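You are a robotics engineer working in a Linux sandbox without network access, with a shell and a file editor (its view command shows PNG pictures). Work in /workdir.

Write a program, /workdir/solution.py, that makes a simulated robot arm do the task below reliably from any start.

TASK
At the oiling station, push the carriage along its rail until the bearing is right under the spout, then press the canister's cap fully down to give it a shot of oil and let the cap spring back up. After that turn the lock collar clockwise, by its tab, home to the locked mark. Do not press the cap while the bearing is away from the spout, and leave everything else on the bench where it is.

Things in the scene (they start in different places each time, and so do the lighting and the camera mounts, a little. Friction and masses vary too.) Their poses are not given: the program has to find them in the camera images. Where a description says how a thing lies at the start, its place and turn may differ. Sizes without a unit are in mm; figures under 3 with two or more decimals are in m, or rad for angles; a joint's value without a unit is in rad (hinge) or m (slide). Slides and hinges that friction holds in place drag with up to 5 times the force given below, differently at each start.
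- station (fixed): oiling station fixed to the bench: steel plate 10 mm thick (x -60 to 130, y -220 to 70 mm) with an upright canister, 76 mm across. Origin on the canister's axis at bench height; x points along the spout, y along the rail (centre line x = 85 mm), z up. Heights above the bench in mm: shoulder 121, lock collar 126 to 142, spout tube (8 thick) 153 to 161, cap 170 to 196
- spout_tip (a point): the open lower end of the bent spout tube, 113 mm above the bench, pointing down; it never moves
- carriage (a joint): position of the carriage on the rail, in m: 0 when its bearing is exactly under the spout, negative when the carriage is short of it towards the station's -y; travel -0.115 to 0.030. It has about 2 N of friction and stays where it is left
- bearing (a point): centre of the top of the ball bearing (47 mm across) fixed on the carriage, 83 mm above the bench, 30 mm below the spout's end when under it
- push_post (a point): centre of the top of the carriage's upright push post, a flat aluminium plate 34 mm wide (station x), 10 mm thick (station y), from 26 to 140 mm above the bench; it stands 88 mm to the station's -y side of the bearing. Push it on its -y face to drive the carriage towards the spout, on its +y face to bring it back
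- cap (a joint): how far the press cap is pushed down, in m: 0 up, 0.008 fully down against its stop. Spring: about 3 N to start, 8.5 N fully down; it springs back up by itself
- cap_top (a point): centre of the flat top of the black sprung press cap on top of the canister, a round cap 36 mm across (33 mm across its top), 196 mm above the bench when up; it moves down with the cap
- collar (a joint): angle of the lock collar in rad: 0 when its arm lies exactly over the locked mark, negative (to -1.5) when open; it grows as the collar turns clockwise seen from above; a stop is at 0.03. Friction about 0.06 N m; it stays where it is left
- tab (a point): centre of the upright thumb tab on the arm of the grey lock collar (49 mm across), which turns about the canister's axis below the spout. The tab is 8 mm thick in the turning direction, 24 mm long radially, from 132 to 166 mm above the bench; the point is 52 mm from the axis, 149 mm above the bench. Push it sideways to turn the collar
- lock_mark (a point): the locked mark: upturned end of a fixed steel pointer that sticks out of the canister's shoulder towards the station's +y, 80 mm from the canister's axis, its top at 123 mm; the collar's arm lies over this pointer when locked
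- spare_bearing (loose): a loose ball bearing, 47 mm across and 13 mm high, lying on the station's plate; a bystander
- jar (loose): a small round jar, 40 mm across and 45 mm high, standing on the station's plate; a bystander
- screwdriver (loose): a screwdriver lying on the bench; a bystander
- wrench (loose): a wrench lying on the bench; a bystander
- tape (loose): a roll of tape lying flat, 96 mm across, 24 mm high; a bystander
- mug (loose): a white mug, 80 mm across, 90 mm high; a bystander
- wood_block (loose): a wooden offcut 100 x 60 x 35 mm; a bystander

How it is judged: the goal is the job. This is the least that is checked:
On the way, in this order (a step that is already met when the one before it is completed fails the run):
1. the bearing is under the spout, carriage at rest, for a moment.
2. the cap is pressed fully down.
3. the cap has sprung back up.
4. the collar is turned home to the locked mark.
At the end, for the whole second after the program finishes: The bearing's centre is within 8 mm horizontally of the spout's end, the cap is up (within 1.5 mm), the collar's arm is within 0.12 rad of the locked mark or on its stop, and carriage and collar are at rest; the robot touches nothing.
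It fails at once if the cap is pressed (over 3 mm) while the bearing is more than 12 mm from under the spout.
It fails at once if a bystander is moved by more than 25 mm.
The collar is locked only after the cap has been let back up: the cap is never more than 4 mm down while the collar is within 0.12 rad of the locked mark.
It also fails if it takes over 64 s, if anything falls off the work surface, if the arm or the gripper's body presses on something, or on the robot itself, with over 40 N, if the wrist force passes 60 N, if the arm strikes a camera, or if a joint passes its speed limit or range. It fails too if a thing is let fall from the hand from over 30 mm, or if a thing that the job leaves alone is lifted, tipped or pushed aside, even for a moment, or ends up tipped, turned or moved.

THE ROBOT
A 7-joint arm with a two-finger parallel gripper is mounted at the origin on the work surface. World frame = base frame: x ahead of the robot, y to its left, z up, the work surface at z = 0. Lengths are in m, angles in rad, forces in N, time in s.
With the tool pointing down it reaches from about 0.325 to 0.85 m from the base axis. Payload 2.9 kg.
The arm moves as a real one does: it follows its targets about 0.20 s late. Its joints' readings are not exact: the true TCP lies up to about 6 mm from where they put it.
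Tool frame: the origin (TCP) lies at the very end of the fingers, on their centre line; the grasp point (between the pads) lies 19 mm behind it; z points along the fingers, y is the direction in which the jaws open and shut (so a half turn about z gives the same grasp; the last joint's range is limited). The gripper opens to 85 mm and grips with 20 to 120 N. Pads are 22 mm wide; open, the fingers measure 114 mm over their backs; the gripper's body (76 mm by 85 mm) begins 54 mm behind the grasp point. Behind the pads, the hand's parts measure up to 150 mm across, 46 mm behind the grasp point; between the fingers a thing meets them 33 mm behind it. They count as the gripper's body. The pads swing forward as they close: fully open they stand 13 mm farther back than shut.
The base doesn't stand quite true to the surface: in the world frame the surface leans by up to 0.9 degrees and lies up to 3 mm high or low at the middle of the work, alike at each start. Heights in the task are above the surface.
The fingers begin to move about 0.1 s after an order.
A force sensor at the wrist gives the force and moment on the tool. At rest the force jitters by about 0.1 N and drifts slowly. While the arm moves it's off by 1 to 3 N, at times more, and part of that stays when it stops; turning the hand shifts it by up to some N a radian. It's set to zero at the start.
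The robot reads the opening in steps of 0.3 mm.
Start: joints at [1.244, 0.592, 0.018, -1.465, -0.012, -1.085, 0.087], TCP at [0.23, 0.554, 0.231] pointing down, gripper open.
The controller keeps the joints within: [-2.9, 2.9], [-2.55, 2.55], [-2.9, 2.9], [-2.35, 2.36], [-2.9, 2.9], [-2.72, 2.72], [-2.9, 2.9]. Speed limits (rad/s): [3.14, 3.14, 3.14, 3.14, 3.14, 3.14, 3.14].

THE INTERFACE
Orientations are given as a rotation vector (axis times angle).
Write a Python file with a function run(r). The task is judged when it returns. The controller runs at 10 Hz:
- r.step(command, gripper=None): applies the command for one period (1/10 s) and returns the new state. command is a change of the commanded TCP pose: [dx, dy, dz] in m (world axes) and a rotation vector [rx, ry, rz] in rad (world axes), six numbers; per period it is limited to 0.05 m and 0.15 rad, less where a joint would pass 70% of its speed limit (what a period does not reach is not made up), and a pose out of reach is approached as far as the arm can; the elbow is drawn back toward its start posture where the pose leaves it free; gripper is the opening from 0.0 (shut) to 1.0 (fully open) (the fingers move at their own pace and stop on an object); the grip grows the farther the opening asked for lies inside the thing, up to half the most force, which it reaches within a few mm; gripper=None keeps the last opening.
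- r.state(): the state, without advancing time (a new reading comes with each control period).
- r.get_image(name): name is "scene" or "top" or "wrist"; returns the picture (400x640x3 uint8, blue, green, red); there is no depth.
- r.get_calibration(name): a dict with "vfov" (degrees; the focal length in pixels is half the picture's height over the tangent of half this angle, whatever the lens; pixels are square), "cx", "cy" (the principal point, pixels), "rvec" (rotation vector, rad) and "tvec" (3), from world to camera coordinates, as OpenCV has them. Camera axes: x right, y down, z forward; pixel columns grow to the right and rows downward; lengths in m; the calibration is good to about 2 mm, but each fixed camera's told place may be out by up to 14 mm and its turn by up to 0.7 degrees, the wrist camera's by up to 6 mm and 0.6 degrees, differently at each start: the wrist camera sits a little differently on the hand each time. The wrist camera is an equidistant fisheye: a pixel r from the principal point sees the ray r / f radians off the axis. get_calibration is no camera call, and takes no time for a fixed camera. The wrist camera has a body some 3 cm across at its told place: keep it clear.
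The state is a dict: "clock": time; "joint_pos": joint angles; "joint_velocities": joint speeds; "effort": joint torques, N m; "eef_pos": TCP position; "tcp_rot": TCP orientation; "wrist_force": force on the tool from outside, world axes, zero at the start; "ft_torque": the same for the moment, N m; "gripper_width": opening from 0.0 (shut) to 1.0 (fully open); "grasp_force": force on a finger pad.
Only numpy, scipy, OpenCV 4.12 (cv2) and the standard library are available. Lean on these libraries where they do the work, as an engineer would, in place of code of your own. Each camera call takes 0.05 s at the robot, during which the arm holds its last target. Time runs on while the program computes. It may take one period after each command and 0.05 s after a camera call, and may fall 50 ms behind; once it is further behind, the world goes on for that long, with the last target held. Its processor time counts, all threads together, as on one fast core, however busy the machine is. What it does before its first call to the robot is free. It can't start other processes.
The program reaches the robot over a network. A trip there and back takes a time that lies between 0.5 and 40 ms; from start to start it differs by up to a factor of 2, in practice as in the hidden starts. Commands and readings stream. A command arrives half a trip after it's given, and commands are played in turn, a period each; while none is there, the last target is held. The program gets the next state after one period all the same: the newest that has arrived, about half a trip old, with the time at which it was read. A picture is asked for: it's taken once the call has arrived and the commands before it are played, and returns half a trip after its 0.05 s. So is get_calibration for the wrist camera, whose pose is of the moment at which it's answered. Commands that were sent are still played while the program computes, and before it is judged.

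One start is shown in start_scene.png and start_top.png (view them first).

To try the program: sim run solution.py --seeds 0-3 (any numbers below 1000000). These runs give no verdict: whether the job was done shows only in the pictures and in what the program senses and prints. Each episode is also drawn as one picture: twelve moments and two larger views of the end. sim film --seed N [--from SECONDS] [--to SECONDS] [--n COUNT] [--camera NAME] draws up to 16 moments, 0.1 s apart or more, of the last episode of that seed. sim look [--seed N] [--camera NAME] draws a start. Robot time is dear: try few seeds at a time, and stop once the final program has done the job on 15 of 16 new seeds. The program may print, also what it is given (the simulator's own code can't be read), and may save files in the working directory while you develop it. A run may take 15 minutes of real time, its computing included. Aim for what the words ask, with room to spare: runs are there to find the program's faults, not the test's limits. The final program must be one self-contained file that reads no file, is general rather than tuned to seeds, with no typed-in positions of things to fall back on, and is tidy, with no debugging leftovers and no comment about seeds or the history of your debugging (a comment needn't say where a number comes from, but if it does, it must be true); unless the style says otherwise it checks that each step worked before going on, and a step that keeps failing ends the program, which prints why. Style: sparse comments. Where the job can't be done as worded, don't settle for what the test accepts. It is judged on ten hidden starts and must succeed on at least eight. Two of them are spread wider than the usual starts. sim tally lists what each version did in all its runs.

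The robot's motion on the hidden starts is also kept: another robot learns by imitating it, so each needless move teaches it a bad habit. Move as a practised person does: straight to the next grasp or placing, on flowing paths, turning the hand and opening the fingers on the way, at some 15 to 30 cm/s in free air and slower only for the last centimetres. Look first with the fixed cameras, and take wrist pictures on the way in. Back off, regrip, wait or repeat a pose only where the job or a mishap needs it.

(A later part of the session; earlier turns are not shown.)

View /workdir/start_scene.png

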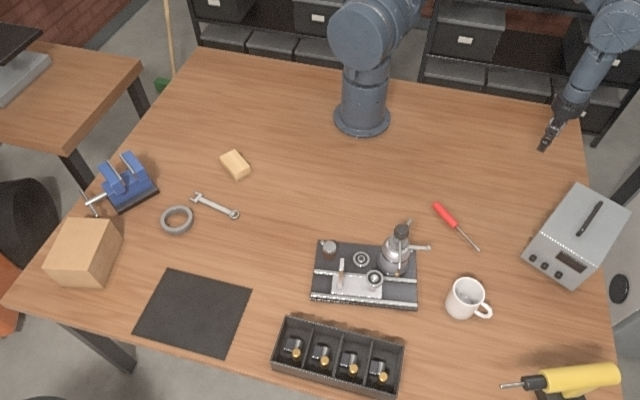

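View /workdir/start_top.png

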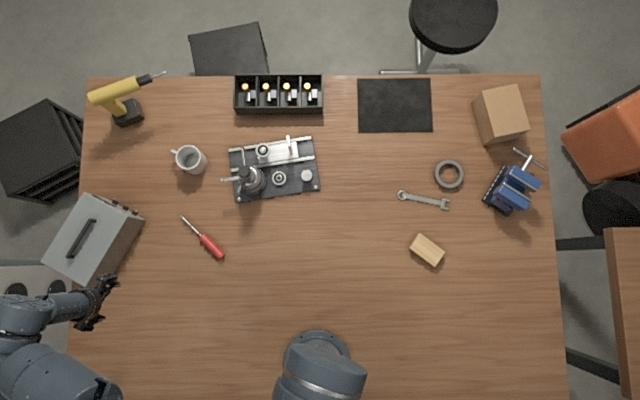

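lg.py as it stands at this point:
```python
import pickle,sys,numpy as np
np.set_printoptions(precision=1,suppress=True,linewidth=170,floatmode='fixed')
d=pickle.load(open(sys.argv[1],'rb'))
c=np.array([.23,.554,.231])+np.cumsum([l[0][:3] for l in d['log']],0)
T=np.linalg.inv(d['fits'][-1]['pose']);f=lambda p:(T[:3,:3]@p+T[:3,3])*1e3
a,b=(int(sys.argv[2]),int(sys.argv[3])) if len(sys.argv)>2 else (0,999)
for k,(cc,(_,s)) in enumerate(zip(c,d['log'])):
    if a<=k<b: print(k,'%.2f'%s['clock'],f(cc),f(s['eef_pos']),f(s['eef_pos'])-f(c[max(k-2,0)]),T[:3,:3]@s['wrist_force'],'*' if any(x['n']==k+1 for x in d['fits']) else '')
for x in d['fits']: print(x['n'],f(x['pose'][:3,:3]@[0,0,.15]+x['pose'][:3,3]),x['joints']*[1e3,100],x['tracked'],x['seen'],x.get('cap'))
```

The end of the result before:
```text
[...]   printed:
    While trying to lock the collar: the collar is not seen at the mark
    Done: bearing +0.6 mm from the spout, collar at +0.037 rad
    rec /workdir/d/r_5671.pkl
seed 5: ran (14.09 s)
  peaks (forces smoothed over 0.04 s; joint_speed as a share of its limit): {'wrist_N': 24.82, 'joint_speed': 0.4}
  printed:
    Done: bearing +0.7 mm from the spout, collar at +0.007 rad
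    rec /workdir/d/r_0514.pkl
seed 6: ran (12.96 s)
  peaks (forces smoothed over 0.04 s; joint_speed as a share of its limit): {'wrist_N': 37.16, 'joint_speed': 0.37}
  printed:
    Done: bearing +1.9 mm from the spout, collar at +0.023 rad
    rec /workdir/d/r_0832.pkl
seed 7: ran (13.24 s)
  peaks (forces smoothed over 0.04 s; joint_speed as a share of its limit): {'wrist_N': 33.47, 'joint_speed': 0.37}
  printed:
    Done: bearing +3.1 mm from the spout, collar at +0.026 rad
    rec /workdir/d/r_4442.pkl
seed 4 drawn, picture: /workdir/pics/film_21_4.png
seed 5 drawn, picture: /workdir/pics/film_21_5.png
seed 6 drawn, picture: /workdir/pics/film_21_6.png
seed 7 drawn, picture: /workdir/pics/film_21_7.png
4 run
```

```bash
cd /workdir; OMP_NUM_THREADS=1 python3 rp.py 5671:5,6,7 0514:6 0832:6 4442:6; python3 lg.py d/r_0832.pkl 28 125;  python3 lg.py d/r_4442.pkl 36 90
```

View /workdir/z.png

```text
5671 0 [ 2.5 -3.5  1.2] [10.3  1.6 17.2] [ -68.1 -107.7] TTTT [87 68 89] [ 80  50 280] [2.3 0.4] 0.121
5671 1 [ 0.9 -0.4 -0.2] [12.4  3.7  8.9] [ -67.2 -108.0] TTTT [84 75 89] [119  33 320] [ 3.3 -0.3] 0.095
5671 2 [0.0 0.0 0.0] [12.2  4.1  8.7] [ -66.3 -111.0] TTTT [91 90 86] [105  22 236] [4.9 0.1] 0.091
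5671 3 [0.2 0.6 0.9] [10.7  3.7 10.2] [ -32.1 -111.0] TTTF [92  0 80] [ 81   0 135] [4.9 0.1] 0.073
5671 4 [-0.0 -0.8  0.4] [ 9.9  3.5 12.9] [   1.8 -111.0] TTTF [89  0 82] [ 91   0 177] [4.9 0.1] 0.072
5671 5 [ 0.8 -0.7 -0.0] [12.1  3.3 13.6] [   1.0 -111.7] TTTT [72 63 86] [ 74  46 258] [ 8.0 -0.0] 0.064
5671 6 [ 1.3 -1.4  2.0] [12.9 -1.3 12.6] [1.7 3.0] TTFT [76 40 79] [ 85  47 176] [ 1.1 -0.7] 0.059
5671 7 [ 0.6  0.0 -0.9] [12.2  1.8 11.9] [0.6 3.7] TTTT [77 60 91] [ 94  50 356] [ 3.0 -2.3] 0.067
0514 0 [ 0.8 -2.6  0.2] [ 57.4 -10.4  14.3] [ -95.8 -105.3] TTTT [79 74 83] [ 97  50 277] [1.5 0.8] 0.085
0514 1 [ 1.1 -0.8  0.0] [61.3 -1.1 12.6] [ -97.1 -110.8] TTTT [87 67 94] [117  46 307] [ 4.4 -0.5] 0.062
0514 2 [-0.0 -0.0  0.0] [66.6 -0.8 11.5] [ -97.2 -109.2] TTTT [90 73 87] [105  34 283] [ 6.4 -1.0] 0.064
0514 3 [-0.9  2.2  1.7] [64.2 -1.2 11.1] [ -29.8 -109.2] TTTF [85  0 93] [ 81   0 140] [ 6.4 -1.0] 0.071
0514 4 [-0.5  2.2  2.9] [62.3 -1.9 11.5] [   1.0 -109.2] TTTF [88  0 90] [ 93   0 180] [ 6.4 -1.0] 0.071
0514 5 [-0.4  1.3 -1.3] [63.1 -3.3 12.4] [   1.0 -111.4] TTTT [72 68 92] [ 72  47 250] [ 9.1 -1.0] 0.061
0514 6 [0.6 1.1 0.5] [64.8 -5.9 12.6] [0.7 0.7] TTTT [71 62 91] [ 80  50 177] [2.5 1.1] 0.069
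0832 0 [0.5 1.2 2.9] [-269.1   -2.1    2.7] [-44.8   0.0] TTFT [87 46 79] [ 80  50 179] [1.9 0.6] 0.082
0832 1 [ 1.0 -0.3  0.5] [-264.9    2.1   10.9] [-45.7 -95.1] TTTT [82 60 93] [ 99  50 329] [ 3.3 -1.1] 0.067
0832 2 [-0.0 -0.0 -0.0] [-264.7    3.3    9.6] [-45.3 -95.1] TTTT [84 38 89] [107  21 319] [ 4.5 -1.3] 0.061
0832 3 [-0.2 -0.0  0.6] [-266.4    3.1   10.7] [-31.8 -95.1] TTTF [96  0 80] [ 78   0 131] [ 4.5 -1.3] 0.062
0832 4 [-0.7  0.6  1.1] [-270.5    3.6   12.6] [  1.9 -95.1] TTTF [88  0 81] [ 92   0 171] [ 4.5 -1.3] 0.069
0832 5 [ 0.8 -0.6 -0.8] [-266.2    3.6   14.5] [  1.0 -95.6] TTTT [74 88 86] [ 71  35 244] [ 6.6 -1.6] 0.059
0832 6 [ 0.9 -1.2  2.5] [-264.1   -0.5   14.5] [1.9 2.3] TTTT [75 69 82] [ 84  39 167] [2.0 0.7] 0.05
4442 0 [ 3.5 -1.8  4.3] [-3.9 -1.8  9.0] [-83.9   0.0] TTFT [80 38 86] [ 96  50 274] [1.2 1.0] 0.078
4442 1 [ 1.6 -0.8  0.7] [2.3 2.2 5.9] [-83.6 -76.3] TTTT [89 66 88] [117  50 315] [ 2.8 -0.2] 0.055
4442 2 [0.0 0.0 0.0] [4.4 1.9 5.5] [-83.4 -76.3] TTTT [67 80 90] [106  15 234] [ 3.6 -0.7] 0.047
4442 3 [0.3 0.9 1.8] [1.9 0.9 7.9] [-33.6 -76.3] TTTF [91  0 90] [ 80   0 134] [ 3.6 -0.7] 0.063
4442 4 [0.2 0.1 1.2] [ 0.8 -0.2  8.9] [  1.8 -76.3] TTTF [82  0 83] [ 92   0 167] [ 3.6 -0.7] 0.057
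4442 5 [ 1.9 -0.7  1.7] [ 0.5  1.1 10.5] [  2.5 -79.0] TTTT [95 87 86] [ 63  39 236] [ 6.3 -0.3] 0.054
4442 6 [ 2.5 -0.6  2.3] [ 1.4 -0.6 11.4] [3.1 2.6] TTTT [89 57 80] [ 83  45 169] [2.4 0.1] 0.047
28 3.20 [  84.4 -169.6  162.9] [  77.7 -169.6  206.2] [-4.0 -3.4  5.3] [ 0.7 -1.0  0.5] 
29 3.30 [  84.2 -167.9  142.6] [  86.5 -172.1  190.7] [ 2.1 -2.5  7.1] [ 1.8 -1.2  0.8] 
30 3.40 [  84.1 -164.6  128.5] [  87.3 -172.8  170.8] [ 3.0 -3.2  7.9] [ 0.5 -0.9  0.4] 
31 3.50 [  84.0 -159.6  121.7] [  86.9 -171.6  152.0] [ 2.7 -3.7  9.5] [ 1.1 -1.1 -0.6] 
32 3.60 [  84.0 -156.8  121.0] [  86.5 -168.2  138.0] [ 2.4 -3.6  9.5] [ 0.8 -1.6 -0.2] 
33 3.70 [  83.9 -150.9  120.9] [  85.6 -162.9  128.6] [ 1.6 -3.3  6.8] [ 0.4 -0.6 -0.9] 
34 3.80 [  83.9 -142.0  120.9] [  85.3 -159.0  124.6] [ 1.3 -2.2  3.6] [ 0.7 -1.2 -0.2] 
35 3.90 [  83.9 -133.0  120.8] [  85.1 -153.0  123.3] [ 1.1 -2.1  2.4] [ 0.9 -1.2  0.1] 
36 4.00 [  83.9 -124.0  120.8] [  84.8 -147.0  123.1] [ 0.9 -5.0  2.2] [  4.4 -10.8   7.7] 
37 4.10 [  83.9 -115.2  120.7] [  84.0 -138.4  122.3] [ 0.1 -5.4  1.5] [ 7.6 -9.7  6.0] *
38 4.26 [  83.5 -110.2  121.2] [  83.2 -125.3  121.4] [-0.8 -1.3  0.6] [ 3.2 -8.8  9.5] 
39 4.36 [  83.5 -107.7  121.2] [  83.2 -120.4  121.3] [-0.8 -5.2  0.5] [ 2.4 -9.0  9.0] 
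40 4.46 [  83.6 -106.0  121.2] [  83.2 -116.3  121.2] [-0.4 -6.1 -0.0] [ 2.1 -9.1  8.9] 
41 4.56 [  83.6 -105.0  121.2] [  83.1 -113.5  120.7] [-0.5 -5.9 -0.5] [ 2.4 -9.4  8.8] 
42 4.66 [  83.6 -104.0  121.2] [  83.0 -111.7  120.3] [-0.5 -5.8 -0.9] [ 1.8 -9.3  8.9] 
43 4.76 [  83.6 -103.0  121.2] [  82.9 -110.4  119.8] [-0.7 -5.4 -1.4] [ 1.7 -9.4  9.3] 
44 4.86 [  83.6 -102.0  121.2] [  82.9 -108.9  119.3] [-0.7 -4.9 -1.8] [ 1.5 -9.4  9.0] 
45 4.96 [  83.6 -101.0  121.2] [  82.9 -107.4  118.9] [-0.7 -4.5 -2.3] [ 1.2 -9.2  9.0] 
46 5.06 [  83.5 -112.4  121.2] [  82.8 -106.0  118.5] [-0.7 -4.1 -2.7] [ 1.2 -9.3  9.5] 
47 5.16 [  83.4 -114.9  127.0] [  82.9 -105.0  118.0] [-0.7 -4.1 -3.1] [-0.2 -7.0  7.2] 
48 5.26 [  82.5 -116.5  138.3] [  82.9 -106.7  117.4] [-0.7  5.7 -3.8] [ 0.2 -0.4 -1.5] 
49 5.36 [  80.8 -115.5  154.7] [  83.7 -111.2  124.5] [ 0.3  3.7 -2.5] [ 1.9 -1.0 -1.5] 
50 5.46 [  78.8 -112.8  169.6] [  79.8 -112.8  136.9] [-2.7  3.7 -1.4] [ 1.1 -1.4  0.0] 
51 5.56 [  74.7 -106.8  181.9] [  76.3 -113.5  151.7] [-4.5  2.0 -3.0] [ 0.3 -1.3  0.0] 
52 5.66 [ 67.1 -95.8 193.4] [  77.2 -114.0  168.4] [-1.6 -1.2 -1.1] [ 1.6 -1.5  1.2] 
53 5.76 [ 52.1 -74.3 205.8] [  73.0 -107.4  181.2] [-1.7 -0.6 -0.7] [ 0.2 -1.6  0.2] 
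54 5.92 [ 34.8 -49.5 214.0] [ 58.8 -84.7 200.3] [-8.3 11.1  6.9] [0.2 0.8 1.0] *
55 6.03 [ 21.4 -30.5 217.9] [ 50.6 -72.3 208.0] [-1.5  1.9  2.2] [ 1.0 -3.7 -0.6] 
56 6.12 [ 11.0 -15.6 218.5] [ 40.3 -51.7 215.7] [ 5.6 -2.2  1.7] [ 0.4 -1.5  0.5] 
57 6.22 [  3.7  -5.3 215.5] [ 30.0 -32.5 221.0] [ 8.6 -1.9  3.1] [ 0.3 -0.9  1.4] 
58 6.33 [ -0.1   0.2 209.6] [ 19.2 -18.1 221.6] [ 8.2 -2.5  3.1] [ 0.5 -0.5  0.1] 
59 6.42 [ -1.2   1.8 203.1] [  9.2  -8.7 219.1] [ 5.5 -3.4  3.7] [ 0.3  0.3 -0.0] 
60 6.53 [ -1.3   1.8 201.6] [  4.2  -4.2 216.6] [ 4.2 -4.4  7.0] [-0.0 -1.3 -0.1] 
61 6.62 [ -1.3   1.9 199.6] [  3.6  -2.0 213.0] [ 4.8 -3.7  9.8] [ 0.6 -1.4  0.1] 
62 6.72 [ -1.3   1.8 197.6] [  2.1  -2.4 207.7] [ 3.4 -4.2  6.1] [ 1.1 -1.5  0.0] 
63 6.83 [ -1.3   1.8 195.6] [ -0.1   0.5 202.4] [ 1.2 -1.3  2.8] [ 0.8 -1.0  0.1] 
64 6.92 [ -1.3   1.8 193.6] [ -1.5   2.5 198.8] [-0.2  0.7  1.2] [ 0.8 -1.4  0.4] 
65 7.03 [ -1.3   1.8 191.6] [ -2.7   4.4 196.2] [-1.4  2.5  0.6] [ 0.5 -1.4  0.1] 
66 7.12 [ -1.4   1.8 189.6] [ -2.9   4.8 194.3] [-1.6  2.9  0.7] [ 0.4 -2.1  4.1] 
67 7.22 [ -1.4   1.8 187.9] [ -2.8   4.6 192.1] [-1.5  2.8  0.6] [-2.1  0.4  5.3] 
68 7.33 [ -1.4   1.8 187.4] [ -2.8   4.6 190.1] [-1.4  2.7  0.5] [-3.3  2.2  6.7] 
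69 7.42 [ -1.4   1.8 186.9] [ -2.8   4.5 188.7] [-1.4  2.7  0.7] [-3.6  2.6  7.7] 
70 7.53 [ -1.4   1.8 186.4] [ -2.8   4.6 187.8] [-1.4  2.7  0.5] [-3.6  2.2  8.2] 
71 7.62 [ -1.4   1.8 185.9] [ -2.7   4.6 187.7] [-1.3  2.7  0.8] [-6.5  2.5 20.1] 
72 7.72 [ -1.3   1.8 192.7] [ -2.6   4.6 187.6] [-1.2  2.7  1.2] [-9.0  2.8 29.9] 
73 7.83 [ -1.9   1.9 199.3] [ -2.5   4.6 187.5] [-1.1  2.7  1.7] [-11.9   2.9  34.9] 
74 7.92 [ -6.1   2.1 208.6] [ -2.6   4.6 187.8] [-1.3  2.7 -4.9] [-7.2  3.1 13.4] 
75 8.03 [-14.7   2.2 214.2] [ -3.1   3.9 192.3] [-1.2  2.0 -7.1] [1.8 3.4 4.3] 
76 8.12 [-29.0   2.3 215.6] [ -5.6   0.8 200.1] [ 0.5 -1.3 -8.5] [ 1.1 -3.0 -0.4] 
77 8.22 [-42.3   2.4 212.4] [-14.7   4.0 208.0] [ 0.0  1.7 -6.1] [ 1.3 -0.5  0.4] 
78 8.32 [-51.1   2.4 204.9] [-30.1   3.5 211.9] [-1.1  1.1 -3.7] [ 0.6 -1.4  1.1] 
79 8.43 [-56.4   2.4 192.5] [-43.3   1.5 210.9] [-1.0 -0.9 -1.5] [-0.3 -1.1  0.9] 
80 8.53 [-57.5   2.5 173.8] [-49.4   2.6 204.2] [ 1.7  0.1 -0.8] [ 0.2 -0.9  0.0] 
81 8.62 [-57.4   5.3 153.2] [-52.0   2.3 196.0] [ 4.4 -0.1  3.5] [ 0.7 -1.7  1.8] 
82 8.79 [-57.0   8.8 147.8] [-55.2   3.3 168.7] [ 2.4  0.8 -5.0] [ 0.8 -1.3 -0.9] *
83 8.89 [-56.3  10.3 146.1] [-56.7   6.1 157.8] [0.6 0.8 4.6] [ 0.3 -1.0 -0.0] 
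84 8.99 [-55.9  10.6 145.6] [-58.7   7.4 151.0] [-1.7 -1.4  3.2] [ 0.8 -1.3 -0.2] 
85 9.09 [-54.5  14.3 144.9] [-59.8   7.2 147.7] [-3.4 -3.0  1.6] [ 0.8 -1.3 -0.2] 
86 9.19 [-52.4  21.1 144.9] [-59.2   8.4 146.3] [-3.3 -2.2  0.7] [ 0.5 -2.2  0.3] 
87 9.29 [-49.2  27.8 144.9] [-55.3  13.8 146.1] [-0.8 -0.5  1.2] [ 0.7 -2.0  0.1] 
88 9.39 [-45.2  34.0 144.9] [-51.4  20.7 145.8] [ 1.0 -0.4  0.9] [-0.6 -3.0  1.3] 
89 9.49 [-40.4  39.6 144.9] [-48.8  26.4 145.4] [ 0.4 -1.4  0.5] [-1.2 -2.7  1.6] 
90 9.59 [-34.9  44.6 144.8] [-44.9  32.5 145.0] [ 0.3 -1.5  0.2] [-1.0 -2.8  2.0] 
91 9.69 [-28.8  48.8 144.8] [-40.2  38.1 144.8] [ 0.2 -1.5 -0.0] [-1.5 -3.0  1.7] 
92 9.79 [-23.3  51.6 144.8] [-34.9  43.1 144.6] [ 0.0 -1.5 -0.2] [-1.4 -2.4  2.6] 
93 9.89 [-20.2  53.0 144.8] [-29.3  47.2 144.3] [-0.5 -1.6 -0.5] [-2.0 -1.9  1.8] 
94 9.99 [-18.3  53.7 144.8] [-24.4  49.9 143.8] [-1.1 -1.8 -1.0] [-1.9 -2.3  1.4] 
95 10.09 [-17.0  54.1 144.8] [-21.5  51.5 143.6] [-1.2 -1.4 -1.2] [-1.6 -3.4  1.0] 
96 10.19 [-16.2  54.3 144.8] [-20.4  53.5 143.6] [-2.1 -0.2 -1.1] [-1.6 -3.2 -0.5] 
97 10.29 [-15.5  54.5 144.8] [-19.5  54.5 144.3] [-2.5  0.4 -0.4] [-1.6 -2.5 -1.4] 
98 10.39 [-14.8  54.7 144.8] [-18.4  54.9 144.7] [-2.2  0.6 -0.1] [-2.2 -2.2 -0.6] 
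99 10.49 [-14.1  54.9 144.8] [-16.6  55.2 144.4] [-1.0  0.7 -0.4] [-1.8 -1.1  1.6] 
100 10.59 [-13.4  55.1 144.7] [-15.6  55.0 143.5] [-0.8  0.3 -1.3] [-3.2 -1.0  3.0] 
101 10.69 [-12.7  55.3 144.7] [-15.6  54.8 142.7] [-1.5 -0.1 -2.0] [-6.9  0.2  7.1] 
102 10.79 [-20.6  55.3 144.8] [-15.6  54.7 141.8] [-2.2 -0.3 -2.9] [-9.9  0.5 10.8] 
103 10.89 [-21.3  54.7 145.3] [-15.9  55.1 141.9] [-3.2 -0.2 -2.9] [-5.9 -5.6  0.2] 
104 10.99 [-22.6  53.7 147.2] [-17.7  55.3 143.2] [ 2.9  0.1 -1.6] [ 0.2 -1.6  0.6] 
105 11.09 [-24.5  52.2 152.2] [-21.4  54.7 144.2] [-0.1 -0.0 -1.1] [-0.7 -1.6 -0.2] 
106 11.19 [-26.9  50.2 166.9] [-23.0  53.3 147.7] [-0.3 -0.3  0.5] [-0.1 -2.3 -0.4] 
107 11.29 [-28.1  49.2 186.5] [-23.0  53.0 154.6] [1.5 0.8 2.4] [-0.9 -2.6 -0.5] 
108 11.39 [-28.4  48.9 200.6] [-22.7  53.0 168.4] [4.2 2.8 1.4] [-0.7 -1.9 -0.4] 
109 11.49 [-28.4  48.9 209.0] [-25.2  50.8 184.8] [ 2.9  1.6 -1.7] [ 0.2 -1.9  1.3] 
110 11.59 [-28.4  48.9 211.8] [-29.1  47.5 197.3] [-0.7 -1.4 -3.2] [-0.5 -3.0  0.8] *
17 [ -0.4   2.4 150.4] [-44.8   0.0] True [True, False] True
22 [  0.2   0.9 148.0] [-45.7 -95.1] True [True, True] True
27 [ -0.9   1.2 147.5] [-45.3 -95.1] True [True, True] True
38 [ -1.1   1.2 148.1] [-31.8 -95.1] True [True, True] False
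55 [ -1.5   1.8 148.6] [  1.9 -95.1] True [True, True] False
83 [ -0.1   0.5 146.7] [  1.0 -95.6] True [True, True] True
111 [  0.0   0.0 150.0] [1.9 2.3] True [True, True] True
36 4.00 [  82.8 -153.5  121.4] [  84.2 -175.7  123.8] [ 1.3 -4.2  2.3] [ -0.8 -10.3  10.6] 
37 4.10 [  82.8 -144.5  121.3] [  84.2 -166.9  123.4] [ 1.3 -4.4  2.0] [  0.1 -10.9   9.8] 
38 4.20 [  82.8 -135.5  121.3] [  84.2 -158.0  123.1] [ 1.3 -4.5  1.7] [  1.8 -11.1   9.9] 
39 4.30 [  82.8 -126.5  121.2] [  84.1 -149.2  122.7] [ 1.2 -4.6  1.4] [  3.5 -10.5   9.0] 
40 4.40 [  82.7 -117.5  121.2] [  83.8 -140.3  122.3] [ 1.0 -4.8  1.0] [  6.3 -11.0   7.4] *
41 4.57 [  82.8 -110.7  122.7] [  82.7 -126.5  121.5] [-0.0  0.1  0.3] [ 7.4 -9.4  5.4] 
42 4.67 [  82.8 -108.3  122.7] [  82.3 -121.9  121.3] [-0.4 -4.4  0.2] [  8.1 -11.0   4.0] 
43 4.77 [  82.8 -106.1  122.7] [  82.3 -116.9  121.2] [-0.5 -6.2 -1.5] [ 5.4 -9.5  5.3] 
44 4.87 [  82.8 -104.8  122.7] [  82.4 -113.8  121.2] [-0.4 -5.5 -1.5] [ 4.0 -9.9  8.7] 
45 4.97 [  82.8 -103.8  122.7] [  82.2 -111.7  120.8] [-0.6 -5.7 -1.9] [  3.4 -10.3   8.7] 
46 5.07 [  82.8 -102.8  122.7] [  82.0 -110.2  120.5] [-0.8 -5.4 -2.2] [  1.9 -10.4   9.0] 
47 5.17 [  82.8 -101.8  122.7] [  82.0 -109.1  120.0] [-0.9 -5.3 -2.6] [  1.2 -10.3   9.2] 
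48 5.27 [  82.8 -100.8  122.7] [  82.0 -108.0  119.8] [-0.9 -5.1 -2.9] [  0.4 -10.3   9.9] 
49 5.37 [ 82.8 -99.8 122.7] [  81.9 -106.9  119.4] [-0.9 -5.0 -3.3] [ -0.4 -10.4   9.5] 
50 5.47 [  82.8 -111.9  122.7] [  82.0 -105.8  119.1] [-0.8 -5.0 -3.6] [ -0.6 -10.0   9.5] 
51 5.57 [  82.6 -114.3  128.5] [  82.0 -104.9  118.8] [-0.8 -5.1 -3.9] [-1.8 -8.6  9.0] 
52 5.67 [  81.8 -115.9  139.8] [  82.8 -105.6  118.6] [ 0.0  6.3 -4.1] [ 0.0 -0.6 -1.4] 
53 5.77 [  80.0 -114.9  156.2] [  82.3 -109.8  125.6] [-0.4  4.6 -2.9] [-0.2 -1.4 -0.3] 
54 5.87 [  78.0 -112.2  171.1] [  77.9 -110.6  137.3] [-3.9  5.3 -2.5] [-0.1 -0.5 -0.1] 
55 5.97 [  73.9 -106.3  183.4] [  76.0 -113.1  153.2] [-4.0  1.8 -3.0] [-0.3 -1.5 -0.3] 
56 6.07 [ 66.2 -95.3 194.9] [  75.8 -113.4  169.2] [-2.2 -1.2 -1.8] [ 0.2 -0.9  0.0] 
57 6.17 [ 51.1 -73.8 207.3] [  71.4 -107.7  181.8] [-2.5 -1.4 -1.6] [ 0.4 -1.0  0.0] 
58 6.33 [ 33.7 -49.1 215.5] [ 59.7 -86.7 201.3] [-6.5  8.6  6.3] [-0.4  0.5  0.9] *
59 6.42 [ 20.4 -30.7 219.0] [ 52.3 -72.3 210.0] [1.2 1.5 2.8] [ 0.2 -2.0 -0.2] 
60 6.53 [  9.9 -16.1 219.2] [ 40.7 -51.5 217.3] [ 7.0 -2.4  1.8] [-0.4 -0.2  0.2] 
61 6.62 [  2.7  -6.0 216.0] [ 27.7 -33.4 220.8] [ 7.3 -2.7  1.8] [-0.1 -1.2  1.0] 
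62 6.72 [ -1.1  -0.8 210.1] [ 16.4 -19.2 221.3] [ 6.5 -3.1  2.1] [-1.0 -0.7  0.1] 
63 6.83 [ -2.2   0.8 203.5] [  6.0 -10.1 218.5] [ 3.4 -4.0  2.6] [-0.8 -0.7 -0.2] 
64 6.92 [ -2.3   0.8 201.9] [  1.9  -4.5 215.5] [ 3.0 -3.7  5.4] [-0.7 -0.6  0.1] 
65 7.03 [ -2.3   0.7 199.9] [  1.4  -2.4 212.6] [ 3.7 -3.2  9.1] [-0.5 -0.4  0.5] 
66 7.12 [ -2.3   0.7 197.9] [  0.7  -3.4 208.4] [ 2.9 -4.2  6.5] [-0.4 -1.1  0.1] 
67 7.22 [ -2.3   0.7 195.9] [ -0.9  -1.6 203.5] [ 1.4 -2.4  3.6] [-0.5 -0.9  0.3] 
68 7.33 [ -2.3   0.7 193.9] [ -2.4   1.3 199.3] [-0.1  0.5  1.4] [-0.2 -0.5 -0.3] 
69 7.42 [ -2.3   0.7 191.9] [ -3.2   3.2 196.7] [-1.0  2.4  0.8] [ 0.5 -3.6  3.2] 
70 7.53 [ -2.3   0.7 190.0] [ -3.3   3.3 194.7] [-1.0  2.6  0.8] [-0.9 -1.7  4.7] 
71 7.62 [ -2.3   0.7 189.5] [ -3.2   3.2 192.6] [-1.0  2.5  0.7] [-1.9  0.3  6.0] 
72 7.72 [ -2.3   0.7 189.0] [ -3.2   3.2 190.9] [-0.9  2.5  0.9] [-2.5  0.7  6.9] 
73 7.83 [ -2.3   0.7 188.5] [ -3.2   3.2 190.1] [-0.9  2.5  0.5] [-2.6  1.0  7.6] 
74 7.92 [ -2.3   0.7 188.0] [ -3.2   3.2 189.5] [-0.9  2.5  0.5] [-4.7  1.1 15.0] 
75 8.03 [ -2.3   0.7 194.5] [ -3.1   3.2 189.4] [-0.8  2.5  0.9] [-7.2  1.7 26.6] 
76 8.12 [ -2.9   0.9 201.1] [ -3.0   3.2 189.3] [-0.7  2.4  1.3] [-10.6   2.7  32.5] 
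77 8.22 [ -7.1   1.8 210.0] [ -3.1   3.2 189.6] [-0.8  2.4 -4.9] [-5.9  1.6  9.1] 
78 8.32 [-15.6   3.5 215.2] [ -3.6   2.8 194.4] [-0.7  1.9 -6.8] [1.7 2.8 3.9] 
79 8.43 [-29.8   6.3 216.2] [ -6.8   0.6 201.9] [ 0.3 -1.2 -8.1] [-0.2 -1.9 -0.8] 
80 8.53 [-42.8   8.7 212.6] [-15.5   5.1 209.5] [ 0.1  1.6 -5.7] [ 0.2 -0.3  0.5] 
81 8.62 [-51.3  10.3 204.9] [-31.2   8.2 212.6] [-1.4  2.0 -3.6] [-0.2  0.0  0.8] 
82 8.72 [-56.3  11.3 192.2] [-44.0   8.5 211.0] [-1.3 -0.2 -1.6] [-0.6 -1.3  0.6] 
83 8.82 [-57.4  11.5 173.5] [-49.8  10.6 204.1] [ 1.5  0.2 -0.8] [-0.3 -0.3 -0.5] 
84 8.93 [-56.6  14.3 153.1] [-51.9  10.2 196.0] [ 4.5 -1.1  3.7] [-0.5 -1.3  1.4] 
85 9.08 [-55.6  17.6 147.8] [-54.2  10.8 170.0] [ 3.2 -0.7 -3.4] [-0.4 -0.6 -1.2] *
86 9.18 [-54.6  18.9 147.1] [-55.3  13.4 158.6] [ 1.3 -0.9  5.4] [ 0.6 -0.7 -0.7] 
87 9.28 [-54.1  19.0 147.2] [-57.7  16.5 151.2] [-2.1 -1.1  3.4] [-0.4 -0.7 -0.9] 
88 9.38 [-52.1  22.3 147.4] [-58.7  16.4 148.4] [-4.1 -2.5  1.3] [-0.6 -0.7 -0.3] 
89 9.48 [-49.0  28.4 147.4] [-56.6  17.6 148.1] [-2.5 -1.4  0.9] [-0.6 -1.6  0.0] 
16 [  1.0  -1.2 152.0] [-83.9   0.0] True [True, False] True
21 [ -0.9  -0.3 148.4] [-83.6 -76.3] True [True, True] True
26 [ -2.5   0.6 147.7] [-83.4 -76.3] True [True, True] True
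41 [ -2.2   1.5 149.4] [-33.6 -76.3] True [True, True] False
59 [ -2.3   0.6 148.9] [  1.8 -76.3] True [True, True] False
86 [ -0.7  -0.2 149.3] [  2.5 -79.0] True [True, True] True
114 [  0.0   0.0 150.0] [3.1 2.6] True [True, True] True
```

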